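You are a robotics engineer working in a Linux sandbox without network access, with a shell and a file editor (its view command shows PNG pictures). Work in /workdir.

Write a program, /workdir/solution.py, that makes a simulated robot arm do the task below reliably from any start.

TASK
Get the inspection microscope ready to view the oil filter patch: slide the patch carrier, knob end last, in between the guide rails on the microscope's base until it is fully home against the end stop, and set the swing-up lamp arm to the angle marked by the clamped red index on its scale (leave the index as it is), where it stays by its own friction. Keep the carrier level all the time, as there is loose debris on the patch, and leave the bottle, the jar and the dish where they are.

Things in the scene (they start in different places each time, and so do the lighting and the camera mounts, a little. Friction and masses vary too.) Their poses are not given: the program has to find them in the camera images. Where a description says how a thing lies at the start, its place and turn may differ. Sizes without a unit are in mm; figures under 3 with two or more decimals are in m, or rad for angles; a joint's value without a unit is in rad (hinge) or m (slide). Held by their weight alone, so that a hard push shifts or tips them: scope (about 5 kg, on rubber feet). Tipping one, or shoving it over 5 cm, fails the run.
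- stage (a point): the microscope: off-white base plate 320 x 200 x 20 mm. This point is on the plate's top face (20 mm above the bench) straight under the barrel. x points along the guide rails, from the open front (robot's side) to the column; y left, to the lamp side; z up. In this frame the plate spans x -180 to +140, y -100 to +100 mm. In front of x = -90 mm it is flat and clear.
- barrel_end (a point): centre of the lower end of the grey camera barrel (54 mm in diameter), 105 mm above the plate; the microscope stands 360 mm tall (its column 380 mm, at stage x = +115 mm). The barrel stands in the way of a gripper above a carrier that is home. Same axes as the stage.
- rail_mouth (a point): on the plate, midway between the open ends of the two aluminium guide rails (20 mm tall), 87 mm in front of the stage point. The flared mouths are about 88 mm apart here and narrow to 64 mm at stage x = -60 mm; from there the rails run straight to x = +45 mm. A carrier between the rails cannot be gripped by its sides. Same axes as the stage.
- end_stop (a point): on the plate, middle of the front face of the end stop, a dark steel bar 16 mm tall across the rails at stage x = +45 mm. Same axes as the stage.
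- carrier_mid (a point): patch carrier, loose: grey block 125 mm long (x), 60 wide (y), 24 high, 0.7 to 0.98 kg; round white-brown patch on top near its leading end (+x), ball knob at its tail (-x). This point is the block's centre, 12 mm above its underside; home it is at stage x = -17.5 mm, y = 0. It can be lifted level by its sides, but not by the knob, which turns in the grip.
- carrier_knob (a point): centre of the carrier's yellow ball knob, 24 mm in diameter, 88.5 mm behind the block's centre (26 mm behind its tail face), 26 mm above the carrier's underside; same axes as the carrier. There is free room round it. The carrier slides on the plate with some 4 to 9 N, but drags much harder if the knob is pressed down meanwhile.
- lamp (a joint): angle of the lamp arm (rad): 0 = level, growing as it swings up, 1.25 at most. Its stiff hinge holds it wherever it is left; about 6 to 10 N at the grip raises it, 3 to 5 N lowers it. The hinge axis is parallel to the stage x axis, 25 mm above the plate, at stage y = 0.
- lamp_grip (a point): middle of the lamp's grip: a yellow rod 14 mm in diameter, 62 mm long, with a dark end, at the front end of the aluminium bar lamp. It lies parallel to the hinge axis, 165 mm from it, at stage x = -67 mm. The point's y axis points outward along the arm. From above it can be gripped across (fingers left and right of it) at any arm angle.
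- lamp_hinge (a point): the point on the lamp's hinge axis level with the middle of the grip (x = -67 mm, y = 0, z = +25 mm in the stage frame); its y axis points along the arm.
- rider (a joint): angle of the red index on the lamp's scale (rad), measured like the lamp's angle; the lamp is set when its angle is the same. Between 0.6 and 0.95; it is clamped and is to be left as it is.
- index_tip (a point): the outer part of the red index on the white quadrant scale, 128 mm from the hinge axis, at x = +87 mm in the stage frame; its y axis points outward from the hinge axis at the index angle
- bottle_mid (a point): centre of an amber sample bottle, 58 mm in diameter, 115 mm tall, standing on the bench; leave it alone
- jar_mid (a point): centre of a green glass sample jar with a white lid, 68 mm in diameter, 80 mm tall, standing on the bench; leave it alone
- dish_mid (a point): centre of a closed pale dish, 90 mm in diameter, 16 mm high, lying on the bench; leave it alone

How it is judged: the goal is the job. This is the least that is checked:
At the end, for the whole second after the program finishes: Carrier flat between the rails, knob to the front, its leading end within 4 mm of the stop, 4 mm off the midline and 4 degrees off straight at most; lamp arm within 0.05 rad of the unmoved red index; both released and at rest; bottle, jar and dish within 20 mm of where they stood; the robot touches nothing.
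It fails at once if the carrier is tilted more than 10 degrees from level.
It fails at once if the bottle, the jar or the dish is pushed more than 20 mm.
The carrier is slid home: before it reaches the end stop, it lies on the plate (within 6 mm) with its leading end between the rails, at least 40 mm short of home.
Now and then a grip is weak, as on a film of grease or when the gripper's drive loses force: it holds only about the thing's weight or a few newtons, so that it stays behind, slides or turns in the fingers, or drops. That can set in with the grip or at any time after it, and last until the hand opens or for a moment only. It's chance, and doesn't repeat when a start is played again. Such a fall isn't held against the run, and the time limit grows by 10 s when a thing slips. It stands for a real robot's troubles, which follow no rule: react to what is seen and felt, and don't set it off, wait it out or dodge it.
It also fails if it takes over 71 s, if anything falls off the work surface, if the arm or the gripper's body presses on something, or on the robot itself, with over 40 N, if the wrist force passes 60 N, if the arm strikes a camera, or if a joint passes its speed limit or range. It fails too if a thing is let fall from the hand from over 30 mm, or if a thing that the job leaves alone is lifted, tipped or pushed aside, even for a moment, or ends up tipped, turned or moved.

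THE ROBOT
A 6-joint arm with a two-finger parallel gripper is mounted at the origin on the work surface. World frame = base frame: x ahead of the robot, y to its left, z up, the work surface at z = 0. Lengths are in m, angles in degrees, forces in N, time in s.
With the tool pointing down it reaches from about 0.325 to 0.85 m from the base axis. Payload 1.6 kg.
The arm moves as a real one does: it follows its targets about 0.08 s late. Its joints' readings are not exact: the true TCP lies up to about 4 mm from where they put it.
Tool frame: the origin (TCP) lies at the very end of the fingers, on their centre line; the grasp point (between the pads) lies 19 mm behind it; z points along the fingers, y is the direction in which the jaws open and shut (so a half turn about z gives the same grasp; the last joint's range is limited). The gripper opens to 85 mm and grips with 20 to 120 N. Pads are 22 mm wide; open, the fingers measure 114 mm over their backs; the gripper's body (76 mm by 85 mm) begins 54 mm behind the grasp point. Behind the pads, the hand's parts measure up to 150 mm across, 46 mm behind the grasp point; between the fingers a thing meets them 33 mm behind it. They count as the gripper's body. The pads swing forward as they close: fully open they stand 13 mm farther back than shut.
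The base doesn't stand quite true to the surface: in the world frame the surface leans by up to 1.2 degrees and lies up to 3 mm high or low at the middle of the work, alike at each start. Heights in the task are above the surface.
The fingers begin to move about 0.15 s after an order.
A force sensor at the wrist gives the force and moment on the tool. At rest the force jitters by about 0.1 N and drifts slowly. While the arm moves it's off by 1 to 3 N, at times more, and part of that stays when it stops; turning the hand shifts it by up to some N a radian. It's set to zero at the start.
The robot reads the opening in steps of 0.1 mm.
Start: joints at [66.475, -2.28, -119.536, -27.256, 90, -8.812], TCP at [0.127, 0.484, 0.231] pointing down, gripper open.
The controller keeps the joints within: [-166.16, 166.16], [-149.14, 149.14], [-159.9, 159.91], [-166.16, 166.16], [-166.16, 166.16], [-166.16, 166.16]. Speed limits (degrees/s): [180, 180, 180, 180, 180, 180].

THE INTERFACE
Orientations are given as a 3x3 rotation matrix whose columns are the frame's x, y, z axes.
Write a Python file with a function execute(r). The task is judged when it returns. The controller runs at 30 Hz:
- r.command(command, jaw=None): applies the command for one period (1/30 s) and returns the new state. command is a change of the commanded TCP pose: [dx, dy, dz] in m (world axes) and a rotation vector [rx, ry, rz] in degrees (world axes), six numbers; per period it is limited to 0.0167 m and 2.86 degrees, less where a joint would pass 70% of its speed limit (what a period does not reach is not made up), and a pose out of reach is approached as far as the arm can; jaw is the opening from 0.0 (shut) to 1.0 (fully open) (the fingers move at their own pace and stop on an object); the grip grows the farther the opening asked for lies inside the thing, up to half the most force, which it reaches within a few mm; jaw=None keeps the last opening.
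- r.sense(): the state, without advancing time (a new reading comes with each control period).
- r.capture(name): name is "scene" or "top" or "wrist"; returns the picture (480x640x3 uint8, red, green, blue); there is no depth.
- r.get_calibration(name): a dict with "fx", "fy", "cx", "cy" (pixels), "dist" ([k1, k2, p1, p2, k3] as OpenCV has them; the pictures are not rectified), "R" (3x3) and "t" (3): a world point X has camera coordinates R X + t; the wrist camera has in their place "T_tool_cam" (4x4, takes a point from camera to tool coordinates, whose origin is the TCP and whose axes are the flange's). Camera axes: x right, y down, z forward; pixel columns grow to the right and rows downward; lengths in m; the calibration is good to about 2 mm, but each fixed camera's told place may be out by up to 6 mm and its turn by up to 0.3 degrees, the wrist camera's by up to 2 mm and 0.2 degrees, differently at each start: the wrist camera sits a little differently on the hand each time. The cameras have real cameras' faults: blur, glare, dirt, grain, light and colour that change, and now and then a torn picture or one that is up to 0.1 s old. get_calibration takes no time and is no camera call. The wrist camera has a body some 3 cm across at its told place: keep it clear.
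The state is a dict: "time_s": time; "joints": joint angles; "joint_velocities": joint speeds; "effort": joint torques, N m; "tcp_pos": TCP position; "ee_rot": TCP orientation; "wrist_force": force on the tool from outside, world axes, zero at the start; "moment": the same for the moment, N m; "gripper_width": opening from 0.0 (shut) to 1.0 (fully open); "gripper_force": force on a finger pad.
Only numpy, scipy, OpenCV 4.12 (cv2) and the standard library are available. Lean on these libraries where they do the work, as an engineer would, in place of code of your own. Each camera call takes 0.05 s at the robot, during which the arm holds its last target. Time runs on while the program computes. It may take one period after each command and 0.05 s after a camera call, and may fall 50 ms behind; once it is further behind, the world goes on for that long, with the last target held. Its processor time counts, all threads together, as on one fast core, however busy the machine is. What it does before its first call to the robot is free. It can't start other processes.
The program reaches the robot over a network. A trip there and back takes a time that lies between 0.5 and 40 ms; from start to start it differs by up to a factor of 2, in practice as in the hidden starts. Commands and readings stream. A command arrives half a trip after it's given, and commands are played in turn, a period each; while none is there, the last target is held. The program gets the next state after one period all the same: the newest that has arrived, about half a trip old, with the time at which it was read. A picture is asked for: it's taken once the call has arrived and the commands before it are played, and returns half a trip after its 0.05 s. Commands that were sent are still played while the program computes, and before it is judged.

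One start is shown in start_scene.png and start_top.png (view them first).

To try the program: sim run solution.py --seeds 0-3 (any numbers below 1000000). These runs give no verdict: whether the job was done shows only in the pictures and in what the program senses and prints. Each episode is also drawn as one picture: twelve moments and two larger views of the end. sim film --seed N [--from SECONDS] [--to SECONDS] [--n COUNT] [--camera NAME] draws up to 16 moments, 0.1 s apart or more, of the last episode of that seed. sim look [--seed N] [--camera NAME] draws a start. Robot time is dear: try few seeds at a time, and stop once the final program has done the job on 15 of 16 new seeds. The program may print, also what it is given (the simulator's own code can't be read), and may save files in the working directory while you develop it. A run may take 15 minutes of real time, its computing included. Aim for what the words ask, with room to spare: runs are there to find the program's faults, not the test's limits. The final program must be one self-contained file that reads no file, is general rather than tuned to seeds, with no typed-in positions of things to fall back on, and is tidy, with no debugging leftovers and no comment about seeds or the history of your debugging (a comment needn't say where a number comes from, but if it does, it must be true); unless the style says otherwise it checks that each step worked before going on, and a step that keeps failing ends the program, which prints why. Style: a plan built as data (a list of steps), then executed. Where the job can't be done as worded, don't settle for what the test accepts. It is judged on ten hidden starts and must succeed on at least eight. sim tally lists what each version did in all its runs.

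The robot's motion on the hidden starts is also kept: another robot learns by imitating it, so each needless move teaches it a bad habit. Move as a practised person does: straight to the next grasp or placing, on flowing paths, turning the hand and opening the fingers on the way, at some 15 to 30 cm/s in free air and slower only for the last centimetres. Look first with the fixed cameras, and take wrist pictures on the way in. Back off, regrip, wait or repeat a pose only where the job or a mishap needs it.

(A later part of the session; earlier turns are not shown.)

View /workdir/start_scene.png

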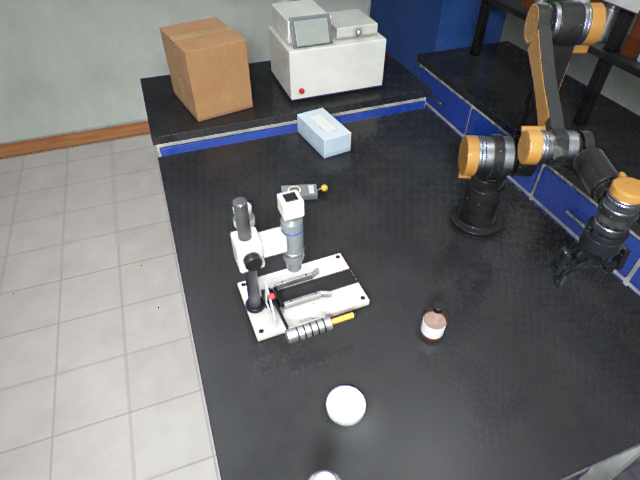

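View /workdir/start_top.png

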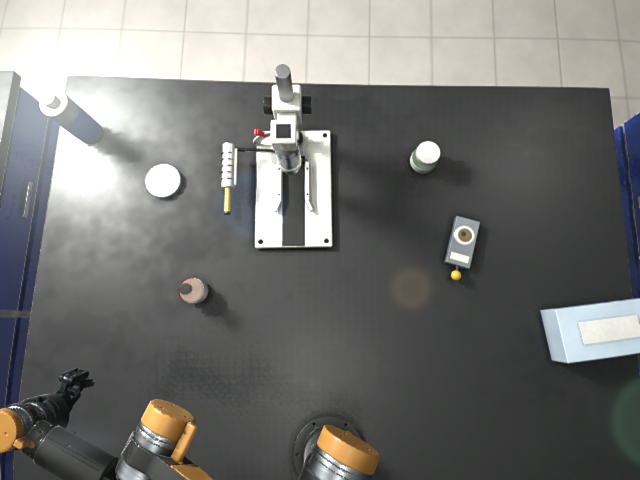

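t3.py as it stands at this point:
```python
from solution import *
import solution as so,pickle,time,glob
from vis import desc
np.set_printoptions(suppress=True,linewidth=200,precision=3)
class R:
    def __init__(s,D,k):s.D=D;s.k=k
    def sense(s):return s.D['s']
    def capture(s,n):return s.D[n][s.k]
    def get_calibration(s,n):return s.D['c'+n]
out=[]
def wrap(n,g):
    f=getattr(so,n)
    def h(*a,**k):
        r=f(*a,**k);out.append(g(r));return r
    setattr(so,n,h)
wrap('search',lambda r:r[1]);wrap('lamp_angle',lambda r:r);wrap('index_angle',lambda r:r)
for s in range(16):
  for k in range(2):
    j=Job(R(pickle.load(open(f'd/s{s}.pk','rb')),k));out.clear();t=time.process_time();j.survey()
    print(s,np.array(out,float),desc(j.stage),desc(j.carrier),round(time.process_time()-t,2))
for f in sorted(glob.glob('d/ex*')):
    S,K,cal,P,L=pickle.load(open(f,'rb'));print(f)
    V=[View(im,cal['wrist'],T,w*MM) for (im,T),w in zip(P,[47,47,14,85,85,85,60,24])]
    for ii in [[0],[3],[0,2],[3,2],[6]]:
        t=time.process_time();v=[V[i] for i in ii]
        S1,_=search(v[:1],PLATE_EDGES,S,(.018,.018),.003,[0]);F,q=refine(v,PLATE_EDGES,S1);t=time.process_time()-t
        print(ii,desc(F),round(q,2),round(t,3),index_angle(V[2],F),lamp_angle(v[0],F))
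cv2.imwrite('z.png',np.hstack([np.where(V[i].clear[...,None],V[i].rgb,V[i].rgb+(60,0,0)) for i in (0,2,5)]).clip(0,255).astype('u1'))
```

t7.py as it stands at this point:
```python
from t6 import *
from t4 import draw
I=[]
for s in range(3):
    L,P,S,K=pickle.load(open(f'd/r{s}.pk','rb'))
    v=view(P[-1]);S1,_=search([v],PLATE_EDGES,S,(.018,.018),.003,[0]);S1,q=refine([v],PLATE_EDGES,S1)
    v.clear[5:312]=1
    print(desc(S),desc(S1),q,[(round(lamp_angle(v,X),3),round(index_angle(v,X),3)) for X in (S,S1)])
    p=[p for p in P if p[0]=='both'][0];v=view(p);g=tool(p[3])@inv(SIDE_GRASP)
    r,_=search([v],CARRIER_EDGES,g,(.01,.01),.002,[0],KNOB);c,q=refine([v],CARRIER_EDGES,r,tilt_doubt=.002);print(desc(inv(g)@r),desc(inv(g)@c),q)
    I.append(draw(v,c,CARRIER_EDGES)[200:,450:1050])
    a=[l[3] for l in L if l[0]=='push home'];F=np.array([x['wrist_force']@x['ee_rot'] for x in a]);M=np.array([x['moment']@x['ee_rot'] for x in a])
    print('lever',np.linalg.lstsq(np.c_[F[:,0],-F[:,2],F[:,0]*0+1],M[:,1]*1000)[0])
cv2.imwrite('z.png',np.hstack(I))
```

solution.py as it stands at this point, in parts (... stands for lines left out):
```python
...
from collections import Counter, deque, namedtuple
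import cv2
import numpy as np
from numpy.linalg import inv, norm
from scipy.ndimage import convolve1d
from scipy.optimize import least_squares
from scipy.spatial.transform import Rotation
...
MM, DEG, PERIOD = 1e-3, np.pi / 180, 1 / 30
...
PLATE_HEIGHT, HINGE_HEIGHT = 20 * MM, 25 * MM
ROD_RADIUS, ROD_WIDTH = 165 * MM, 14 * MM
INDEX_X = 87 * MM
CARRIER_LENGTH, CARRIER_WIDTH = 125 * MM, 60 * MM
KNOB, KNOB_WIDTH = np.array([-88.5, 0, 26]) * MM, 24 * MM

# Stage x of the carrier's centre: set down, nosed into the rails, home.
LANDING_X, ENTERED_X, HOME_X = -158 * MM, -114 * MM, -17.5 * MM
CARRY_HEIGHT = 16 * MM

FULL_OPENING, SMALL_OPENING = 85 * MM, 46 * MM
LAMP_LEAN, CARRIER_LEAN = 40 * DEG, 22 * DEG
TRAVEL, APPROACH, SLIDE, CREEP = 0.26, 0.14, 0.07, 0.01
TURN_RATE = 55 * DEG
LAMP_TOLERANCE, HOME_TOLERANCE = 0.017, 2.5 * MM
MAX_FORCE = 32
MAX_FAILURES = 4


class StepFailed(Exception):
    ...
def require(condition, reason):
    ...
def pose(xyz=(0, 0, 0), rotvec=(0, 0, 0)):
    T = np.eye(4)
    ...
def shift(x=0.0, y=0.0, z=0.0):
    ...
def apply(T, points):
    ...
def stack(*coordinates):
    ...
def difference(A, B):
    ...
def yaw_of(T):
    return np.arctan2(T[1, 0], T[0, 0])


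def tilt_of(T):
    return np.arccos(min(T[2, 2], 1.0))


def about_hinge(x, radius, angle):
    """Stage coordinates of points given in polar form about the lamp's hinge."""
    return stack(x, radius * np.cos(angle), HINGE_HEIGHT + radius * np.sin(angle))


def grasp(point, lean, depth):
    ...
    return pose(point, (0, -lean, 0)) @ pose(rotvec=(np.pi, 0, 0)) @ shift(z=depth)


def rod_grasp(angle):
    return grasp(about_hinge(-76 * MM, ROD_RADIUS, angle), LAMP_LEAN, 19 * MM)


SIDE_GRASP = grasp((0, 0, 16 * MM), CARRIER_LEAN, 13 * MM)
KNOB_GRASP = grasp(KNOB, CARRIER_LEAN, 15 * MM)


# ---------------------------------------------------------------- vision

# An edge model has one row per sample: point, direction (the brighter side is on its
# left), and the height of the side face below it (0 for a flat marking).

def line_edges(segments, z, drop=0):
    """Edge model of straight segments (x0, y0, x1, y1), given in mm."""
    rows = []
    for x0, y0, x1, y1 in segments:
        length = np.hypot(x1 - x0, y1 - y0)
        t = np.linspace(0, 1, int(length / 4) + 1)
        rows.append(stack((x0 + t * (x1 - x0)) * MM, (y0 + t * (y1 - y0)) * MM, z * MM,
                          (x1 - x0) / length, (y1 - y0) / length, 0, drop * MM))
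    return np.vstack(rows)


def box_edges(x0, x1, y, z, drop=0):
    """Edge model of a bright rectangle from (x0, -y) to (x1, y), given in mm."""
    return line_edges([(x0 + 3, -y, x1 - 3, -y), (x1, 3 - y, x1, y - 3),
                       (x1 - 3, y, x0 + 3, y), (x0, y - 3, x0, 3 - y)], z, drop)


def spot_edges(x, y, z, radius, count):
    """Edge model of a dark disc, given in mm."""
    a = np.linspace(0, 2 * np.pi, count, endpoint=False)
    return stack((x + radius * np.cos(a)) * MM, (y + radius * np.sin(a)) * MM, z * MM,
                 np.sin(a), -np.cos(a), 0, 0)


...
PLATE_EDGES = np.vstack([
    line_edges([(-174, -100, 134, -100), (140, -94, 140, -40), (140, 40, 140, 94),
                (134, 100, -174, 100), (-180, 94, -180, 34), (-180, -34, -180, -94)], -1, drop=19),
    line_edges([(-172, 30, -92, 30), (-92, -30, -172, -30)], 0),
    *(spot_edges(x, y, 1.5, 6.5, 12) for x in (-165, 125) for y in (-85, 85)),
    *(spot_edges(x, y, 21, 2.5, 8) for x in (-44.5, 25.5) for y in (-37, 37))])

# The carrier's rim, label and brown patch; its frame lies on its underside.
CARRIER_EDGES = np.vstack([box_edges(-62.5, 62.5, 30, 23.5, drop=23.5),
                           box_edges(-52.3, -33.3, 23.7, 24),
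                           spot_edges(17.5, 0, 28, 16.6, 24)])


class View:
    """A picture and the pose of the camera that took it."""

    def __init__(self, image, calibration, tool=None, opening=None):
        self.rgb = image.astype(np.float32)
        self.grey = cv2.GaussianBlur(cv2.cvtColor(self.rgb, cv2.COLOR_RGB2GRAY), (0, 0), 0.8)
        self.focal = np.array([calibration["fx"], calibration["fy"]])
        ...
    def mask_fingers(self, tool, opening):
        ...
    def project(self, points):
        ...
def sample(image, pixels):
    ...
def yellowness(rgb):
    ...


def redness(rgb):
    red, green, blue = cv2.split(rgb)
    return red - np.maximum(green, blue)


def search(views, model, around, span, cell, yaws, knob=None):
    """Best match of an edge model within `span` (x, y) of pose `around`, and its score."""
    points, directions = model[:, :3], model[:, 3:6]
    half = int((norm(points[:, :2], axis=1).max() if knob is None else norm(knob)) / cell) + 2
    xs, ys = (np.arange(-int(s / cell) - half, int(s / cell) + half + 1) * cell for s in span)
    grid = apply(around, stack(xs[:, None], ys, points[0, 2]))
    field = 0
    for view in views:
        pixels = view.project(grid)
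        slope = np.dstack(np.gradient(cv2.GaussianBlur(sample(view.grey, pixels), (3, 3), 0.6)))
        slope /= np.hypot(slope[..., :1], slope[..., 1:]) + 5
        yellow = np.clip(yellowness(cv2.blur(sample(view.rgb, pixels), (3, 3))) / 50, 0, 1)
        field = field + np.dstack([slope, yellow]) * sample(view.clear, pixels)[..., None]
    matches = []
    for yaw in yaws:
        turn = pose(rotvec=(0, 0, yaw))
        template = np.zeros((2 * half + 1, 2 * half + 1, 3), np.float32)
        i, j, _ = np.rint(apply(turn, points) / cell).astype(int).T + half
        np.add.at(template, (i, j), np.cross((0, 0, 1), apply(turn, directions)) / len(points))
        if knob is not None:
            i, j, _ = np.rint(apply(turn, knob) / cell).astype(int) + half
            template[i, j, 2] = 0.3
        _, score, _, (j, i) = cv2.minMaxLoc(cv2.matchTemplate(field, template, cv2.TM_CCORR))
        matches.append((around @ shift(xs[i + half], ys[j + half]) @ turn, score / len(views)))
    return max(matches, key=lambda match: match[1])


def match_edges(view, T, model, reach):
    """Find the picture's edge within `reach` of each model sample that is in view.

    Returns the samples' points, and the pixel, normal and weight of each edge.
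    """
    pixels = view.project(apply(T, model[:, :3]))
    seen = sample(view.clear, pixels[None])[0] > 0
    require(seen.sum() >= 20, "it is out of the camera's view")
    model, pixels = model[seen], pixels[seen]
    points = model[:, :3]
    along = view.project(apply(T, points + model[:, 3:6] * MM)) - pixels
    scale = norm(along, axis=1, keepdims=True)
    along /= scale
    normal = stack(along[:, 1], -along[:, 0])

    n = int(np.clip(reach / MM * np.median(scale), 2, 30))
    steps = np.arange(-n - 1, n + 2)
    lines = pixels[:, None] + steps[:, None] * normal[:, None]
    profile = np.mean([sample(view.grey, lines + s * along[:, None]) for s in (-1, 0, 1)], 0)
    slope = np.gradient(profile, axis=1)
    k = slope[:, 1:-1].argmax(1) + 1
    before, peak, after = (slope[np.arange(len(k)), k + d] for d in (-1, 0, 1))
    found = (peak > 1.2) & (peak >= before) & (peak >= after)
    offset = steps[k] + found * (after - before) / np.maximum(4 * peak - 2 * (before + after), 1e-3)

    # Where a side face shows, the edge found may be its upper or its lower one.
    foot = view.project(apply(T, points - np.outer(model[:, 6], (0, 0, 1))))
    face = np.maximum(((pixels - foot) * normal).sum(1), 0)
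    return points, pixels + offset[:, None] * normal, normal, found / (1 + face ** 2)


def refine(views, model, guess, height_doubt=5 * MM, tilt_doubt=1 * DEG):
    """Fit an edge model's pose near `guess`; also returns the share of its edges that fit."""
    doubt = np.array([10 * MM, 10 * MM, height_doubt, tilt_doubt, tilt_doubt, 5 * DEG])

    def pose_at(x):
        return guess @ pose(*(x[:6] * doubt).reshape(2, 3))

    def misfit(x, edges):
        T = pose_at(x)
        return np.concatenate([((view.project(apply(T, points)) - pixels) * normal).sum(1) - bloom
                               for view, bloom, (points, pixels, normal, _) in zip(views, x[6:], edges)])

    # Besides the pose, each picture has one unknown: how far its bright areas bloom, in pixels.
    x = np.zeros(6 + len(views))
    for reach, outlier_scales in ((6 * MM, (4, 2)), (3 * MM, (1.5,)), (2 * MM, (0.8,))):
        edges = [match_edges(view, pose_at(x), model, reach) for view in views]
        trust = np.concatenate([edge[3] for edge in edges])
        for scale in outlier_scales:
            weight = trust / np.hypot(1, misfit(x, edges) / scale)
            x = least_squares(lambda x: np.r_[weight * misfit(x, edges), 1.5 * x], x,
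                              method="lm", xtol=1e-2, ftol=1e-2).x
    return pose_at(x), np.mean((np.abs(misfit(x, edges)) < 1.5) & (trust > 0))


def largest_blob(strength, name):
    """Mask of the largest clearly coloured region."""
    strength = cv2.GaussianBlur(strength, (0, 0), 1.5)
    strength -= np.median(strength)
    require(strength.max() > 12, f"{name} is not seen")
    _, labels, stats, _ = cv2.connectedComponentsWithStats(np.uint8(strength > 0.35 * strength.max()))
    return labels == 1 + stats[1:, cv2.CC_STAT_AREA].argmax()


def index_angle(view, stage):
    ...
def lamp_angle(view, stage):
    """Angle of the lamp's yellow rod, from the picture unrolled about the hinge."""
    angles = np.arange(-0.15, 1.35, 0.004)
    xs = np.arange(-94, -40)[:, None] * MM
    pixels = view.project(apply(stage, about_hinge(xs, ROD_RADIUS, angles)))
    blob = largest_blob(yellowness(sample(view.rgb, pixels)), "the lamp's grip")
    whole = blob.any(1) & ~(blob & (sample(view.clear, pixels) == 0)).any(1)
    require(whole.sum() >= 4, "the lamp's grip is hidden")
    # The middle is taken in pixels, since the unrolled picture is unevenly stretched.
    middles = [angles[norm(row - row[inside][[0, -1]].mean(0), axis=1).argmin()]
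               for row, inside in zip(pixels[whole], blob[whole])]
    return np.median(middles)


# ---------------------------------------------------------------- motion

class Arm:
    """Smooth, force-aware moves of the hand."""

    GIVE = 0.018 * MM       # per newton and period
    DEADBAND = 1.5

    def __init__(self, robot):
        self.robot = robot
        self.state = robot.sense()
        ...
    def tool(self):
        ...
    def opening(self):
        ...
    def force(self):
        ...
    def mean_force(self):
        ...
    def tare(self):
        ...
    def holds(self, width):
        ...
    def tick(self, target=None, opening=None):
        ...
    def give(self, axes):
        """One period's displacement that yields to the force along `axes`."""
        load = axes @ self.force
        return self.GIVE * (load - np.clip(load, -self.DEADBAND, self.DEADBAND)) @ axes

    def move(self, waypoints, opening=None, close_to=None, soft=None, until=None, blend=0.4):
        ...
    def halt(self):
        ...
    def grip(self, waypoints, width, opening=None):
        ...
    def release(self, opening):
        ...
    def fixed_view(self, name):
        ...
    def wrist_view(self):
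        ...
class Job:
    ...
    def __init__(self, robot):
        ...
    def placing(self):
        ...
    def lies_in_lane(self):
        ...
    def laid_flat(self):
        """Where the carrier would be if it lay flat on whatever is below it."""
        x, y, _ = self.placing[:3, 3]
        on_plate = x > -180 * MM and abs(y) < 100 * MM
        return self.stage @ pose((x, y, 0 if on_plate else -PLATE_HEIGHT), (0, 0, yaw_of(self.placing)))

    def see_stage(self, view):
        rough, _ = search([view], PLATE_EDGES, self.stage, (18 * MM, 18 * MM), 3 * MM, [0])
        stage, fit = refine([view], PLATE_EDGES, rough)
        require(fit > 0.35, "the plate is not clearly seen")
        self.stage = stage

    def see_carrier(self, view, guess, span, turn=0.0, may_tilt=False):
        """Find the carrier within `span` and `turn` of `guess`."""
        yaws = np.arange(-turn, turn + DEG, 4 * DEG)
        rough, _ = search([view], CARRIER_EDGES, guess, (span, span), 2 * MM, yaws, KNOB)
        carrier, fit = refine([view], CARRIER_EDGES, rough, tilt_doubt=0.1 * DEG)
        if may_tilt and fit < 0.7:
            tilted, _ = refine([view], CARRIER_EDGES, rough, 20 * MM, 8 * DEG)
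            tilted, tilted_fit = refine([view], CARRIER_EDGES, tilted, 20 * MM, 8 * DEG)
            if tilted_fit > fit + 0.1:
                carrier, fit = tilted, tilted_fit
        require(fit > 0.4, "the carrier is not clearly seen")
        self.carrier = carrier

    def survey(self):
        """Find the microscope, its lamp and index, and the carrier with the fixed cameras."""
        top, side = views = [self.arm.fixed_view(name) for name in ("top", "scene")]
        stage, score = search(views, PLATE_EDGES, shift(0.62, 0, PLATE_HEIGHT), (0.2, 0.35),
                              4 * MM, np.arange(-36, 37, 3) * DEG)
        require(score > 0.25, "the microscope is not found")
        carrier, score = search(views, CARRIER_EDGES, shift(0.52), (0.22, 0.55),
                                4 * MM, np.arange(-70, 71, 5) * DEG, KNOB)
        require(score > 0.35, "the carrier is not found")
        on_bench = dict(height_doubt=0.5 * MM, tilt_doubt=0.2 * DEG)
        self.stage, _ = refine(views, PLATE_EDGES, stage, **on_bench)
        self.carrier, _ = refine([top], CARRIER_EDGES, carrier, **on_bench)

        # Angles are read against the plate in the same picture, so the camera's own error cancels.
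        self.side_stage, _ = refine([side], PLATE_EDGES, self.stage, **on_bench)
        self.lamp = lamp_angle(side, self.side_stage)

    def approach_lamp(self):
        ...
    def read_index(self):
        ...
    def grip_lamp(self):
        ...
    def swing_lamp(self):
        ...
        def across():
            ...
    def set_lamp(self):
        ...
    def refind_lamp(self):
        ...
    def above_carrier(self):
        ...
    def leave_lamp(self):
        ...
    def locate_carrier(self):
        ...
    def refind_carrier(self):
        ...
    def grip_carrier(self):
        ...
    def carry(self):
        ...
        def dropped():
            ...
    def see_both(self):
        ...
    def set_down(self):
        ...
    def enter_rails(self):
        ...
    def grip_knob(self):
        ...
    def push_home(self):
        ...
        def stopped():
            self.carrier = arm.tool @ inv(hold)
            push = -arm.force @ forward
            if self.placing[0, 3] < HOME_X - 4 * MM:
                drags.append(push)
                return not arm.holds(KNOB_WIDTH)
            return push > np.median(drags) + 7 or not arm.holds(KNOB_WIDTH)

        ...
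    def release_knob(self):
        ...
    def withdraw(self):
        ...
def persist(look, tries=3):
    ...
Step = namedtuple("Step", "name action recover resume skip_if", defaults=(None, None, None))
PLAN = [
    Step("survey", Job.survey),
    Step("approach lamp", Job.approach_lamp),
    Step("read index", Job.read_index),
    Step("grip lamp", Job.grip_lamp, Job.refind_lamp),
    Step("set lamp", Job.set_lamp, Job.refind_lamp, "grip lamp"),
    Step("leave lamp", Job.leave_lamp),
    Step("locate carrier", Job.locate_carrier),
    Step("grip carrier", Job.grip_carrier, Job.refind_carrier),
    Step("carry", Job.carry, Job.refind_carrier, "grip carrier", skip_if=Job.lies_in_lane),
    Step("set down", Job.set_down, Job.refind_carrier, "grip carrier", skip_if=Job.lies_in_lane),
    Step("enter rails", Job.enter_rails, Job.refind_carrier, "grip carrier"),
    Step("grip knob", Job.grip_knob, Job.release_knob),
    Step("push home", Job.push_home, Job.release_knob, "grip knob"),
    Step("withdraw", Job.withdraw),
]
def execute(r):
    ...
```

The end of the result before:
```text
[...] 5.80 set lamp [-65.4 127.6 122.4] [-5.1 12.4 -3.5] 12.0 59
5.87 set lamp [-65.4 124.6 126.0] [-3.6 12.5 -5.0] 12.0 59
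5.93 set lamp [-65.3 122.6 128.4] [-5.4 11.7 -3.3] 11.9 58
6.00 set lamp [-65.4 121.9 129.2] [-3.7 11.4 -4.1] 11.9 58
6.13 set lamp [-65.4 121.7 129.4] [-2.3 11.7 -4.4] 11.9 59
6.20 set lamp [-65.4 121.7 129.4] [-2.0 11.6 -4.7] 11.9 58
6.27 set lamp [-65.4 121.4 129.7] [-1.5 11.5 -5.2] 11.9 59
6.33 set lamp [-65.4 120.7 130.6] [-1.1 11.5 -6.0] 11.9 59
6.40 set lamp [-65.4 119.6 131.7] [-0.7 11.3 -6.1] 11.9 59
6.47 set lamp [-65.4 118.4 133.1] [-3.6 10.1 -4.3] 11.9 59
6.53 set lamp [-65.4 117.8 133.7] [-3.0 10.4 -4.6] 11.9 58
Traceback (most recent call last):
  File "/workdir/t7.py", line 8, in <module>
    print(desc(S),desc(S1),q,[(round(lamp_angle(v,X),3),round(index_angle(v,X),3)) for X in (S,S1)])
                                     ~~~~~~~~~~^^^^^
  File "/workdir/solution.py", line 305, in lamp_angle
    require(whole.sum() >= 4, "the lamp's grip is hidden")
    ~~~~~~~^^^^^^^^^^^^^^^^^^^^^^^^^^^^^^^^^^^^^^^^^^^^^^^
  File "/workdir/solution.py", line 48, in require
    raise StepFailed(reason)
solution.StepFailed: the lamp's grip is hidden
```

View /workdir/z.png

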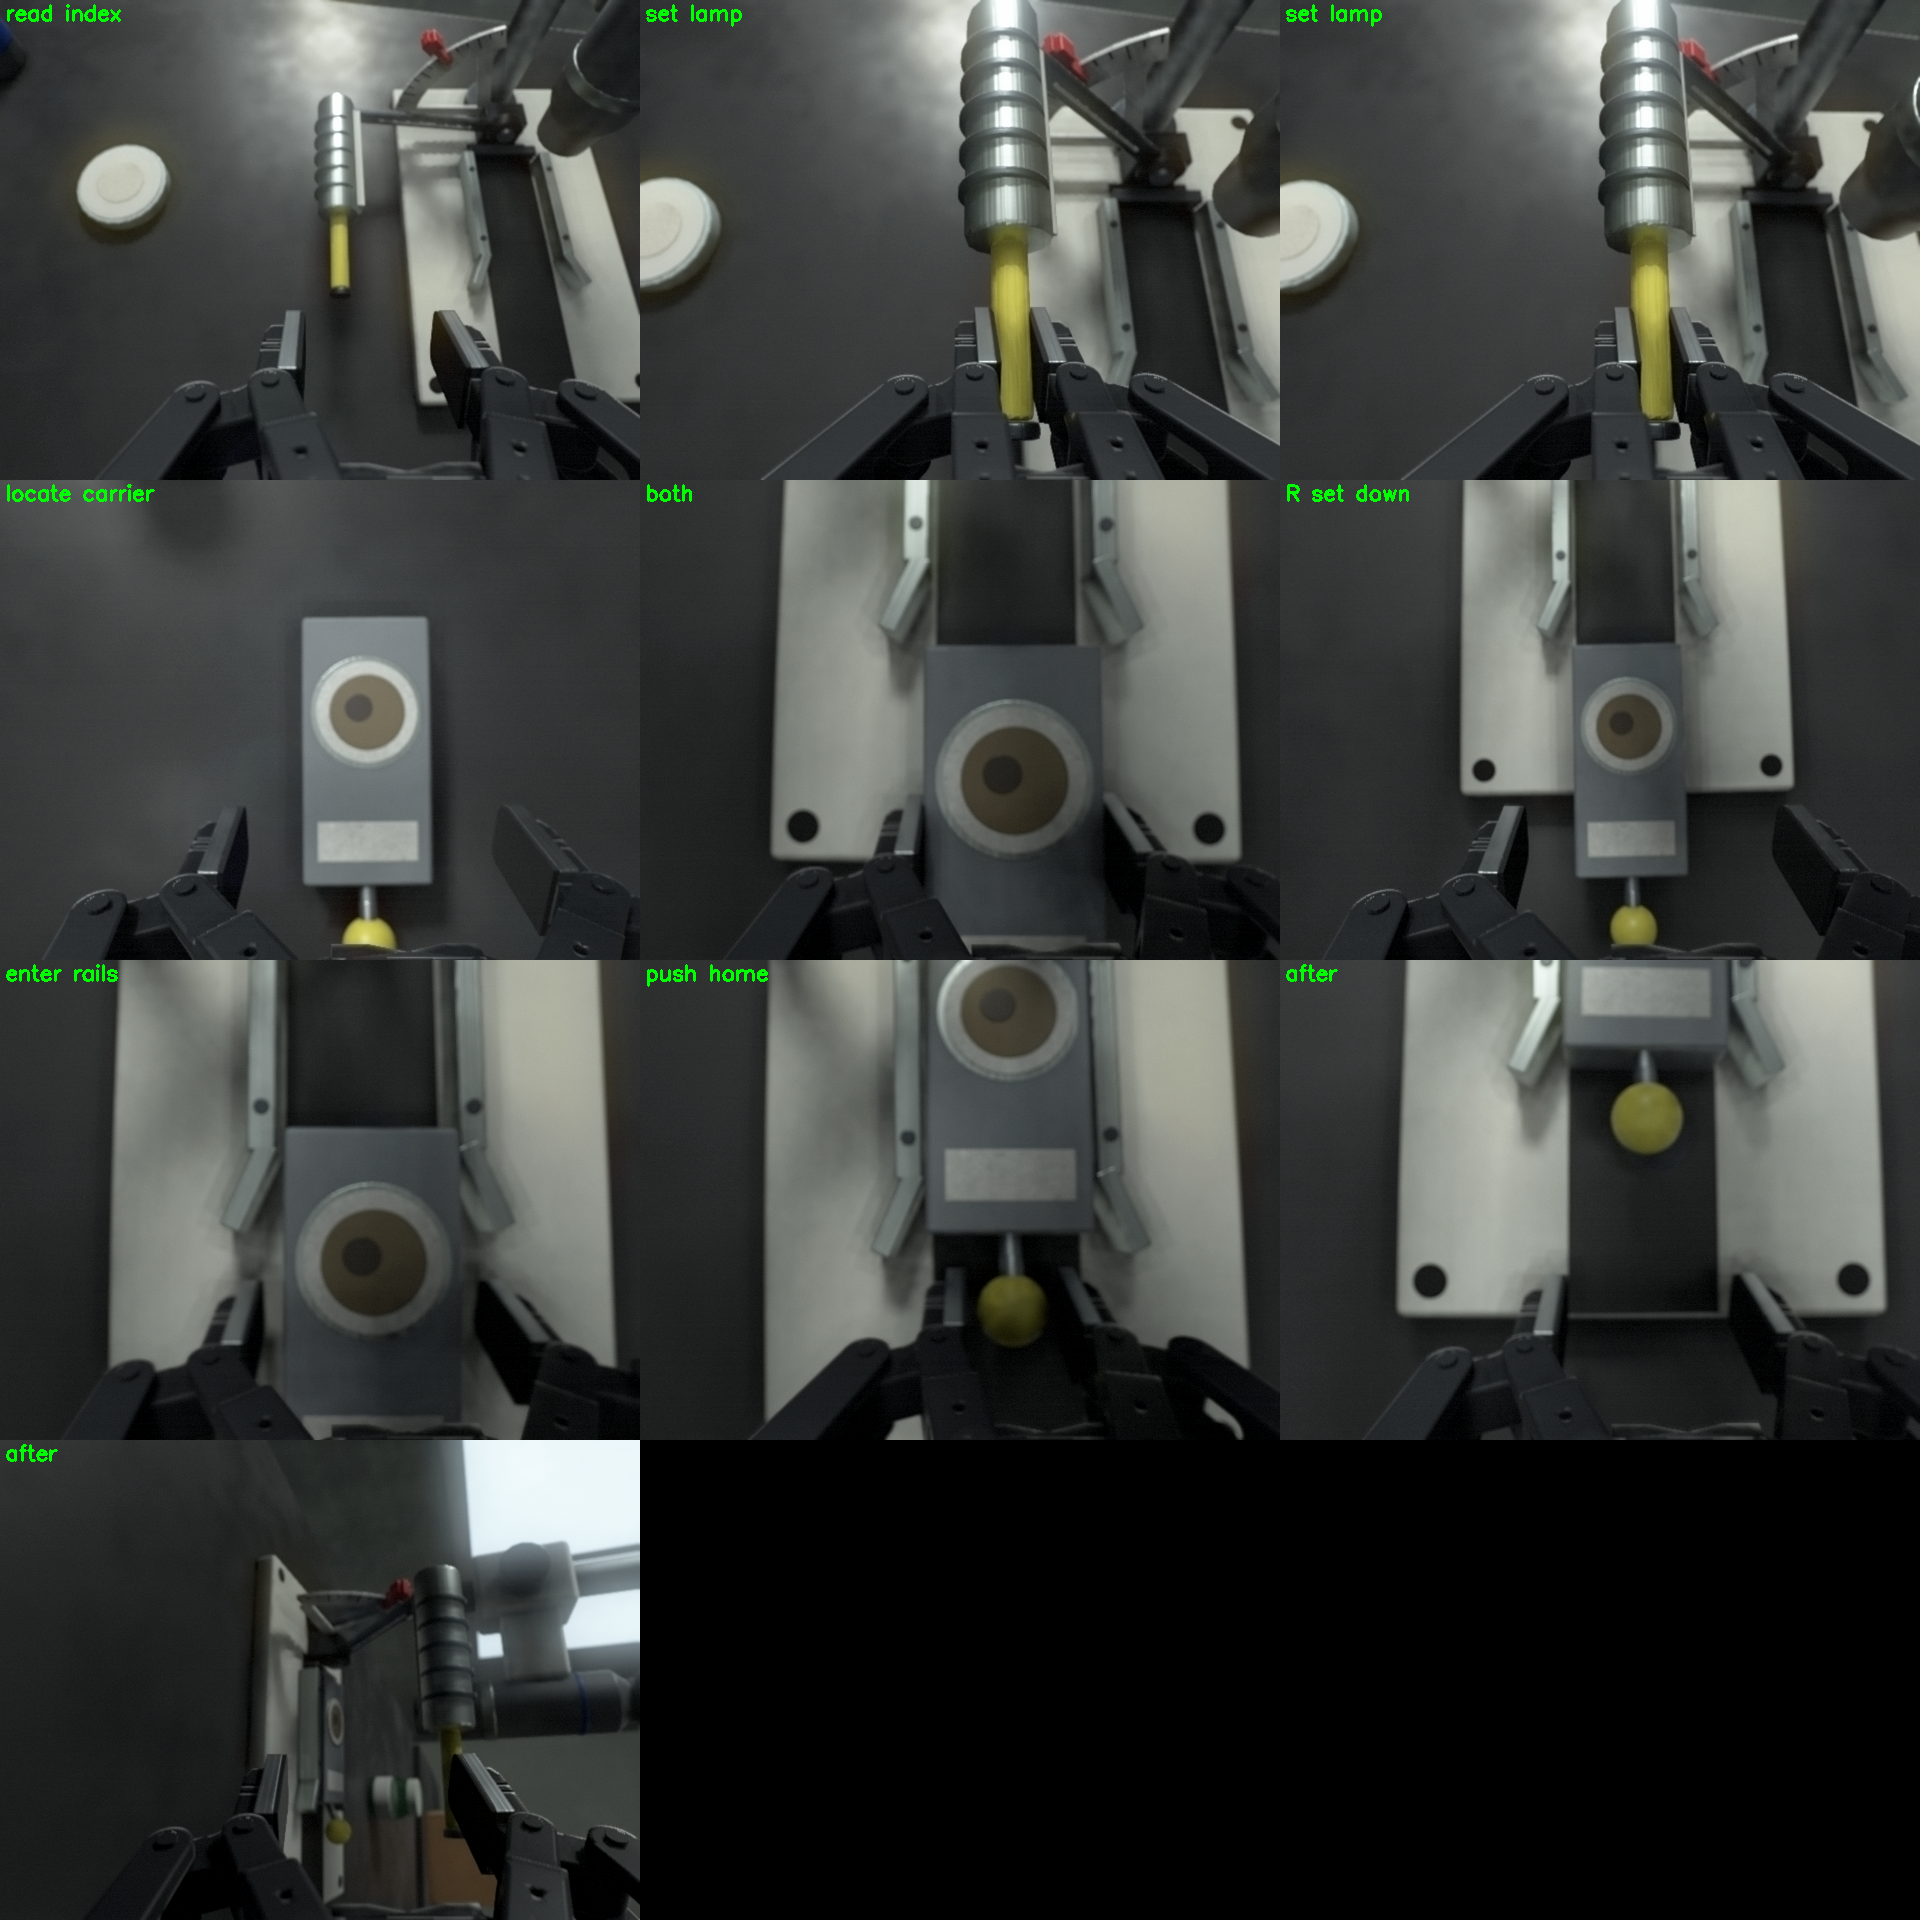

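```bash
cd /workdir; cat > ed.py <<'E'
s=open('solution.py').read()
def rep(a,b):
    global s
    assert s.count(a)==1,a
    s=s.replace(a,b)
def block(a,b,new):
    global s
    i=s.index(a);j=s.index(b,i);s=s[:i]+new+s[j:]
def save(): open('solution.py','w').write(s)
E
python3 - <<'E'
from ed import *
block("# An edge model has","def line_edges","""# An edge model has one row per sample: point (3), direction (3; the brighter side is on
# its left), the height of the side face below it, and whether the contrast may be reversed.

""")
rep("def line_edges(segments, z, drop=0):","def line_edges(segments, z, drop=0, reversible=False):")
rep("0, drop * MM))","0, drop * MM, reversible))")
rep("-np.cos(a), 0, 0)","-np.cos(a), 0, 0, False)")
block("def box_edges","def spot_edges","")
block("# The carrier's rim","class View",'''# The carrier's frame lies on its underside. Its marks are the two ends, the label and the
# brown patch with its dark core. Its sides are brighter than the bench but darker than the plate.
CARRIER_MARKS = np.vstack([
    line_edges([(62.5, -26, 62.5, 26), (-62.5, 26, -62.5, -26)], 23.5, drop=23.5),
    line_edges([(-49, -23.7, -36, -23.7), (-33.3, -20, -33.3, 20),
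                (-36, 23.7, -49, 23.7), (-52.3, 20, -52.3, -20)], 24),
    spot_edges(17.5, 0, 28, 16.6, 32), spot_edges(19.5, 4, 28, 6, 12)])
CARRIER_EDGES = np.vstack([
    CARRIER_MARKS, line_edges([(-59, -30, 59, -30), (59, 30, -59, 30)], 23.5, drop=23.5, reversible=True)])


''')
rep("    slope = np.gradient(profile, axis=1)\n","    slope = np.gradient(profile, axis=1)\n    slope = np.where(model[:, 7:], np.abs(slope), slope)\n")
block("        rough, _ = search([view], CARRIER_EDGES, guess","        if may_tilt",'''        x, y, _ = apply(inv(self.stage) @ guess, (CARRIER_LENGTH / 2, 0, 0))
        model = CARRIER_MARKS if over_plate(x, y) else CARRIER_EDGES
        rough, _ = search([view], model, guess, (span, span), 2 * MM, yaws, KNOB)
        carrier, fit = refine([view], CARRIER_EDGES, rough, tilt_doubt=0.1 * DEG)
''')
rep("tilted_fit > fit + 0.1","tilted_fit > fit + 0.15")
rep("""        on_plate = x > -180 * MM and abs(y) < 100 * MM
        return self.stage @ pose((x, y, 0 if on_plate else -PLATE_HEIGHT), (0, 0, yaw_of(self.placing)))""",
"""        z = 0 if over_plate(x, y) else -PLATE_HEIGHT
        return self.stage @ pose((x, y, z), (0, 0, yaw_of(self.placing)))""")
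rep("def about_hinge",'''def over_plate(x, y):
    return -180 * MM < x < 140 * MM and abs(y) < 100 * MM


def about_hinge''')
block("        on_bench = dict(","        self.lamp = lamp_angle(side",'''
        # The cameras disagree by some millimetres, so each picture is fitted by itself.
        self.stage = fit_on_bench(top, PLATE_EDGES, stage)
        self.carrier = fit_on_bench(top, CARRIER_EDGES, carrier)
        self.side_stage = fit_on_bench(side, PLATE_EDGES, stage)
''')
rep("def largest_blob",'''def fit_on_bench(view, model, guess):
    """Pose of a thing near `guess` in a fixed camera's picture, its height being known."""
    rough, _ = search([view], model, guess, (15 * MM, 15 * MM), 3 * MM, np.array([-2, 0, 2]) * DEG)
    return refine([view], model, rough, height_doubt=0.5 * MM, tilt_doubt=0.2 * DEG)[0]


def largest_blob''')
# refine now only ever takes one view
block("def refine","def fit_on_bench",'''def refine(view, model, guess, height_doubt=5 * MM, tilt_doubt=1 * DEG):
    """Fit an edge model's pose near `guess`; also returns the share of its edges that fit.

    The unknowns are the pose's change, in units of its doubt, and how many pixels
    the picture's bright areas bloom.
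    """
    doubt = np.array([10 * MM, 10 * MM, height_doubt, tilt_doubt, tilt_doubt, 5 * DEG])

    def pose_at(x):
        return guess @ pose(*(x[:6] * doubt).reshape(2, 3))

    def misfit(x):
        return ((view.project(apply(pose_at(x), points)) - pixels) * normal).sum(1) - x[6]

    x = np.zeros(7)
    for reach, outlier_scales in ((6 * MM, (4, 2)), (3 * MM, (1.5,)), (2 * MM, (0.8,))):
        points, pixels, normal, trust = match_edges(view, pose_at(x), model, reach)
        for scale in outlier_scales:
            weight = trust / np.hypot(1, misfit(x) / scale)
            x = least_squares(lambda x: np.r_[weight * misfit(x), 1.5 * x], x,
                              method="lm", xtol=1e-2, ftol=1e-2).x
    return pose_at(x), np.mean((np.abs(misfit(x)) < 1.5) & (trust > 0))


''')
import ed; ed.s=ed.s.replace("refine([view]","refine(view")
rep("GIVE = 0.018","GIVE = 0.012")
rep("load = axes @ self.force","load = np.clip(axes @ self.force, -12, 12)")
rep("0.07, 0.01\n","0.07, 0.008\n")
rep("np.median(drags) + 7","np.median(drags) + 6")
save()
E
sed -i 's/refine(\[v\]/refine(v/g; s/v.clear\[5:312\]=1/v.clear[:]=1;v.clear[314:]=0;v.rgb[306:]=0/' t7.py; python3 t7.py; sed -i '/^for f in sorted/,$d' t3.py; python3 t3.py | awk 'NR%2'
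```

View /workdir/z.png

```text
[668.5 -33.8  22.4 -11.   -1.    0.6] [667.1 -30.1  20.9 -10.6  -0.9   0. ] 0.5662650602409639 [(np.float64(0.816), np.float64(0.808)), (np.float64(0.814), np.float64(0.812))]
[-2. -2. -0.  0. -0.  0.] [-1.  -1.7 -1.  -0.4  0.  -0. ] 0.8607594936708861
lever [ 180.31    2.96 -469.82]
0 [0.548 0.871 0.74  0.807 0.581 0.07 ] [672.7 -32.1  20.  -11.2  -0.    0. ] [ 548.7 -297.    -0.    16.8    0.    -0. ] 0.4
1 [0.511 0.848 0.646 0.679 0.695 0.118] [669.9  74.4  19.9  10.3  -0.   -0. ] [ 444.4 -396.3   -0.     1.9    0.     0. ] 0.39
2 [0.418 0.68  0.747 0.802 0.555 0.17 ] [632.4  60.5  20.   -9.6  -0.    0. ] [ 531.8 -389.4   -0.   -32.5    0.    -0. ] 0.39
3 [0.595 0.897 0.72  0.827 0.549 0.278] [639.6 -46.7  20.    1.9  -0.   -0. ] [ 492.4 -427.2   -0.   -13.5    0.    -0. ] 0.42
4 [0.612 0.86  0.702 0.819 0.5   0.258] [664.8 100.6  19.9  -9.8  -0.    0. ] [ 482.2 -400.3   -0.   -18.7    0.    -0. ] 0.41
5 [0.616 0.805 0.671 0.674 0.569 0.098] [680.4  55.   19.9  -5.1  -0.    0. ] [ 499.5 -326.4   -0.   -26.2    0.    -0. ] 0.39
6 [0.62  0.846 0.719 0.848 0.65  0.07 ] [664.1  68.1  20.   -2.7  -0.    0. ] [ 530.7 -337.8   -0.   -11.9    0.    -0. ] 0.39
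7 [0.639 0.924 0.746 0.814 0.654 0.074] [680.8  74.1  19.9  -6.2  -0.    0. ] [ 528.6 -305.7   -0.    18.7    0.    -0. ] 0.42
8 [0.669 0.842 0.764 0.852 0.622 0.066] [643.8  64.9  19.9   6.5  -0.   -0. ] [ 513.7 -362.8   -0.    -7.     0.    -0. ] 0.39
9 [0.515 0.853 0.668 0.576 0.529 0.238] [684.4  28.   19.9   6.2  -0.   -0. ] [ 526.6 -266.1    0.    14.3    0.    -0. ] 0.39
10 [0.601 0.927 0.744 0.802 0.573 0.252] [654.5 -25.9  19.9  -8.1   0.   -0. ] [ 507.9 -411.1   -0.    18.6    0.    -0. ] 0.39
11 [0.492 0.723 0.421 0.385 0.608 0.09 ] [644.4  18.5  20.  -10.6   0.    0. ] [ 493.2 -272.7    0.   -19.8   -0.     0. ] 0.38
12 [0.61  1.041 0.739 0.849 0.541 0.274] [616.9 127.9  19.9  -7.4  -0.    0. ] [ 445.4 -344.    -0.   -14.1    0.    -0. ] 0.39
13 [0.516 0.801 0.737 0.846 0.533 0.226] [680.9  52.8  20.   -5.4  -0.1   0. ] [ 522.1 -358.2   -0.   -30.1    0.    -0. ] 0.38
14 [0.591 1.036 0.696 0.789 0.514 0.262] [670.3  61.   19.9   8.5  -0.1  -0. ] [ 449.7 -296.1   -0.    16.5    0.     0. ] 0.39
15 [0.568 1.023 0.678 0.841 0.571 0.272] [653.8 116.7  19.9 -10.3  -0.    0. ] [ 511.7 -420.1   -0.    -1.9    0.    -0. ] 0.38
Traceback (most recent call last):
  File "/workdir/t7.py", line 8, in <module>
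    print(desc(S),desc(S1),q,[(round(lamp_angle(v,X),3),round(index_angle(v,X),3)) for X in (S,S1)])
                                     ~~~~~~~~~~^^^^^
  File "/workdir/solution.py", line 315, in lamp_angle
    require(whole.sum() >= 4, "the lamp's grip is hidden")
    ~~~~~~~^^^^^^^^^^^^^^^^^^^^^^^^^^^^^^^^^^^^^^^^^^^^^^^
  File "/workdir/solution.py", line 48, in require
    raise StepFailed(reason)
solution.StepFailed: the lamp's grip is hidden
```

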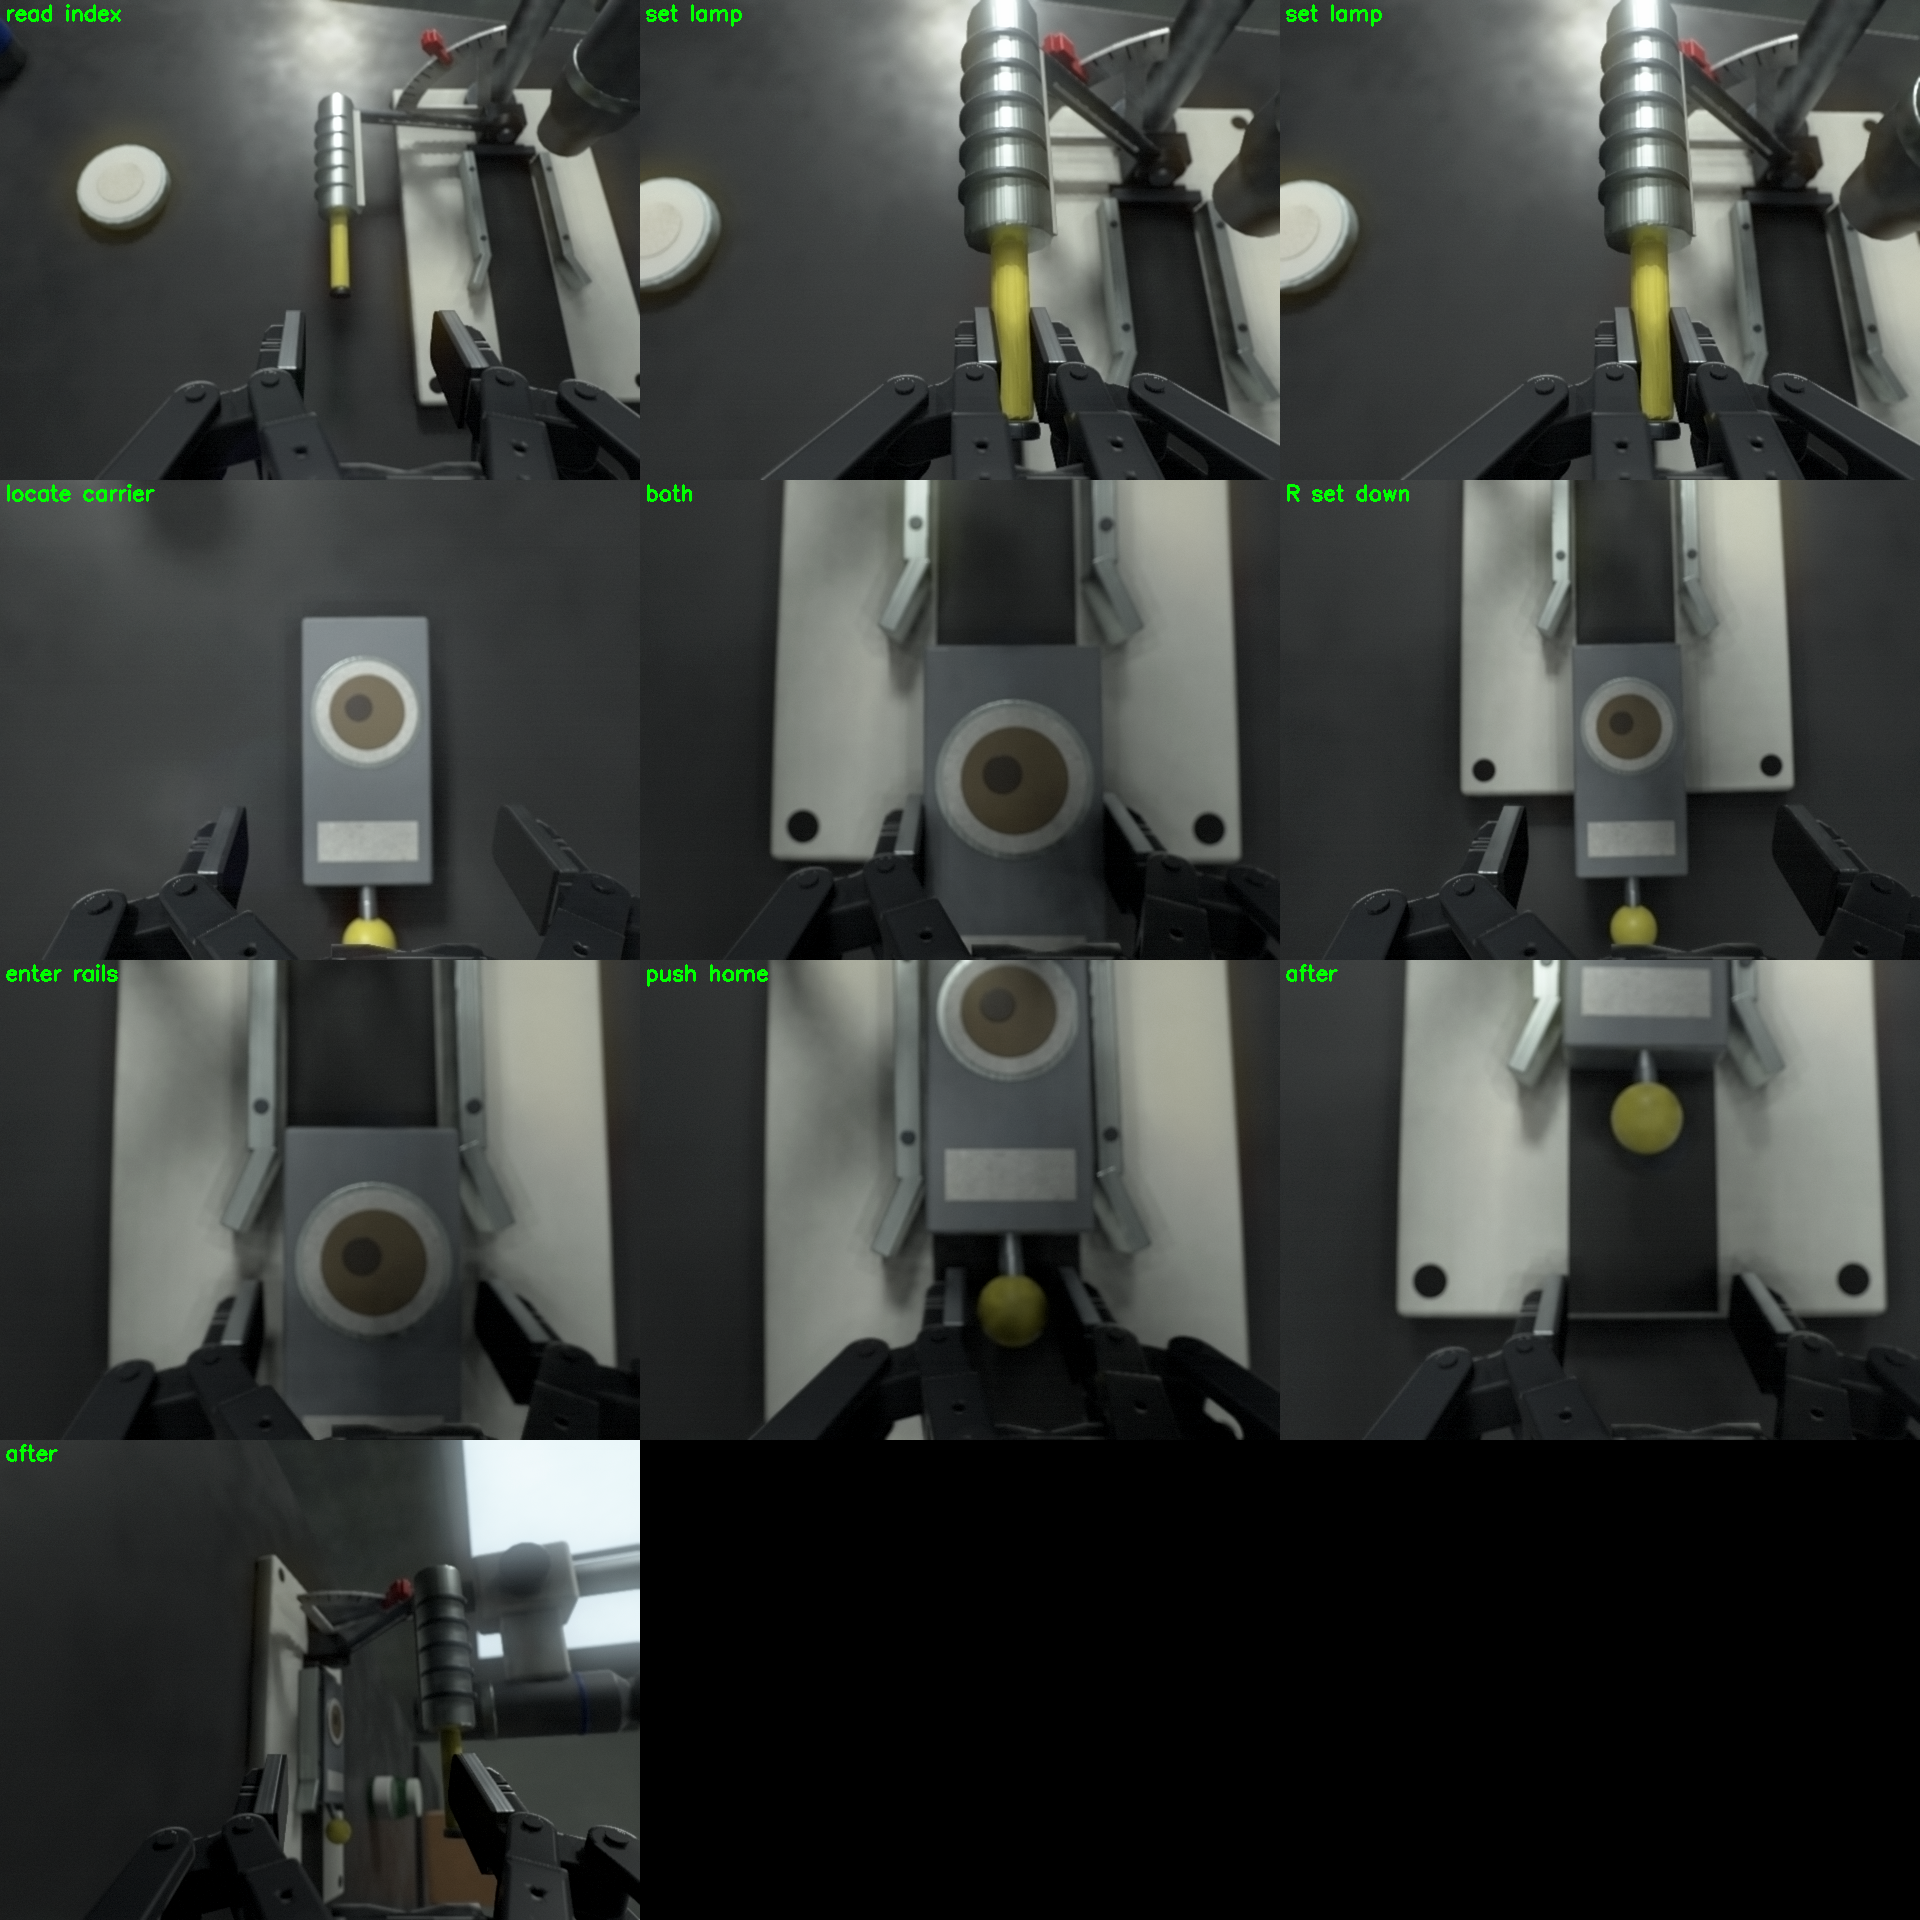

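```bash
cd /workdir; python3 - <<'E'
from ed import *
rep("def search(",'''def side_faces(view, T, model):
    """How wide the side face below each sample looks; where one shows, the edge is ambiguous."""
    sight = inv(view.from_world @ T)[:3, 3] - model[:, :3]
    outward = np.cross(model[:, 3:6], (0, 0, 1))
    return model[:, 6] * np.maximum((sight * outward).sum(1), 0) / sight[:, 2]


def search(''')
rep("    points, directions = model[:, :3], model[:, 3:6]\n","    model = model[np.min([side_faces(view, around, model) for view in views], 0) < 7 * MM]\n    points, directions = model[:, :3], model[:, 3:6]\n")
block("\n    # Where a side face shows","    return points, pixels","    face = side_faces(view, T, model) / MM * scale[:, 0]\n")
rep("grasp((0, 0, 16 * MM)","grasp((-1.5 * MM, 0, 16 * MM)")
save()
E
sed -i 's/v.clear\[314:\]=0;v.rgb\[306:\]=0/v.clear[312:]=0/' t7.py; python3 t7.py;  python3 t3.py | cut -c1-45 | paste - -
```

```text
0 [0.548 0.871 0.74  0.807 0.69  0.07 ] [672.	0 [0.553 0.866 0.74  0.806 0.694 0.07 ] [672.
1 [0.511 0.848 0.646 0.641 0.705 0.118] [670.	1 [0.511 0.846 0.646 0.641 0.704 0.118] [670.
2 [0.418 0.68  0.747 0.802 0.712 0.17 ] [632.	2 [0.42  0.682 0.749 0.838 0.711 0.17 ] [632.
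3 [0.595 0.897 0.72  0.829 0.724 0.278] [639.	3 [0.596 0.899 0.719 0.823 0.724 0.278] [639.
4 [0.612 0.86  0.702 0.819 0.686 0.258] [664.	4 [0.616 0.868 0.695 0.842 0.698 0.222] [664.
5 [0.616 0.805 0.671 0.674 0.705 0.098] [680.	5 [0.621 0.802 0.671 0.675 0.715 0.098] [680.
6 [0.62  0.846 0.719 0.848 0.742 0.066] [664.	6 [0.622 0.837 0.721 0.841 0.741 0.066] [664.
7 [0.639 0.924 0.746 0.814 0.73  0.074] [680.	7 [0.641 0.923 0.745 0.813 0.73  0.074] [680.
8 [0.669 0.842 0.764 0.852 0.738 0.066] [643.	8 [0.667 0.839 0.762 0.845 0.738 0.066] [643.
9 [0.515 0.853 0.668 0.576 0.745 0.238] [684.	9 [0.513 0.851 0.666 0.582 0.745 0.238] [684.
10 [0.601 0.927 0.744 0.812 0.735 0.252] [654	10 [0.6   0.926 0.744 0.811 0.735 0.254] [654
11 [0.492 0.723 0.421 0.385 0.704 0.09 ] [644	11 [0.562 0.677 0.591 0.51  0.703 0.09 ] [644
12 [0.61  1.041 0.739 0.849 0.71  0.274] [616	12 [0.61  1.042 0.74  0.851 0.709 0.272] [616
13 [0.516 0.801 0.737 0.846 0.72  0.226] [680	13 [0.511 0.8   0.738 0.848 0.716 0.224] [681
14 [0.591 1.036 0.696 0.789 0.711 0.262] [670	14 [0.624 1.02  0.748 0.769 0.703 0.262] [669
15 [0.568 1.023 0.678 0.837 0.712 0.272] [653	15 [0.568 1.024 0.68  0.838 0.712 0.27 ] [653
Traceback (most recent call last):
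  File "/workdir/t7.py", line 8, in <module>
    print(desc(S),desc(S1),q,[(round(lamp_angle(v,X),3),round(index_angle(v,X),3)) for X in (S,S1)])
                                     ~~~~~~~~~~^^^^^
  File "/workdir/solution.py", line 320, in lamp_angle
    require(whole.sum() >= 4, "the lamp's grip is hidden")
    ~~~~~~~^^^^^^^^^^^^^^^^^^^^^^^^^^^^^^^^^^^^^^^^^^^^^^^
  File "/workdir/solution.py", line 48, in require
    raise StepFailed(reason)
solution.StepFailed: the lamp's grip is hidden
```

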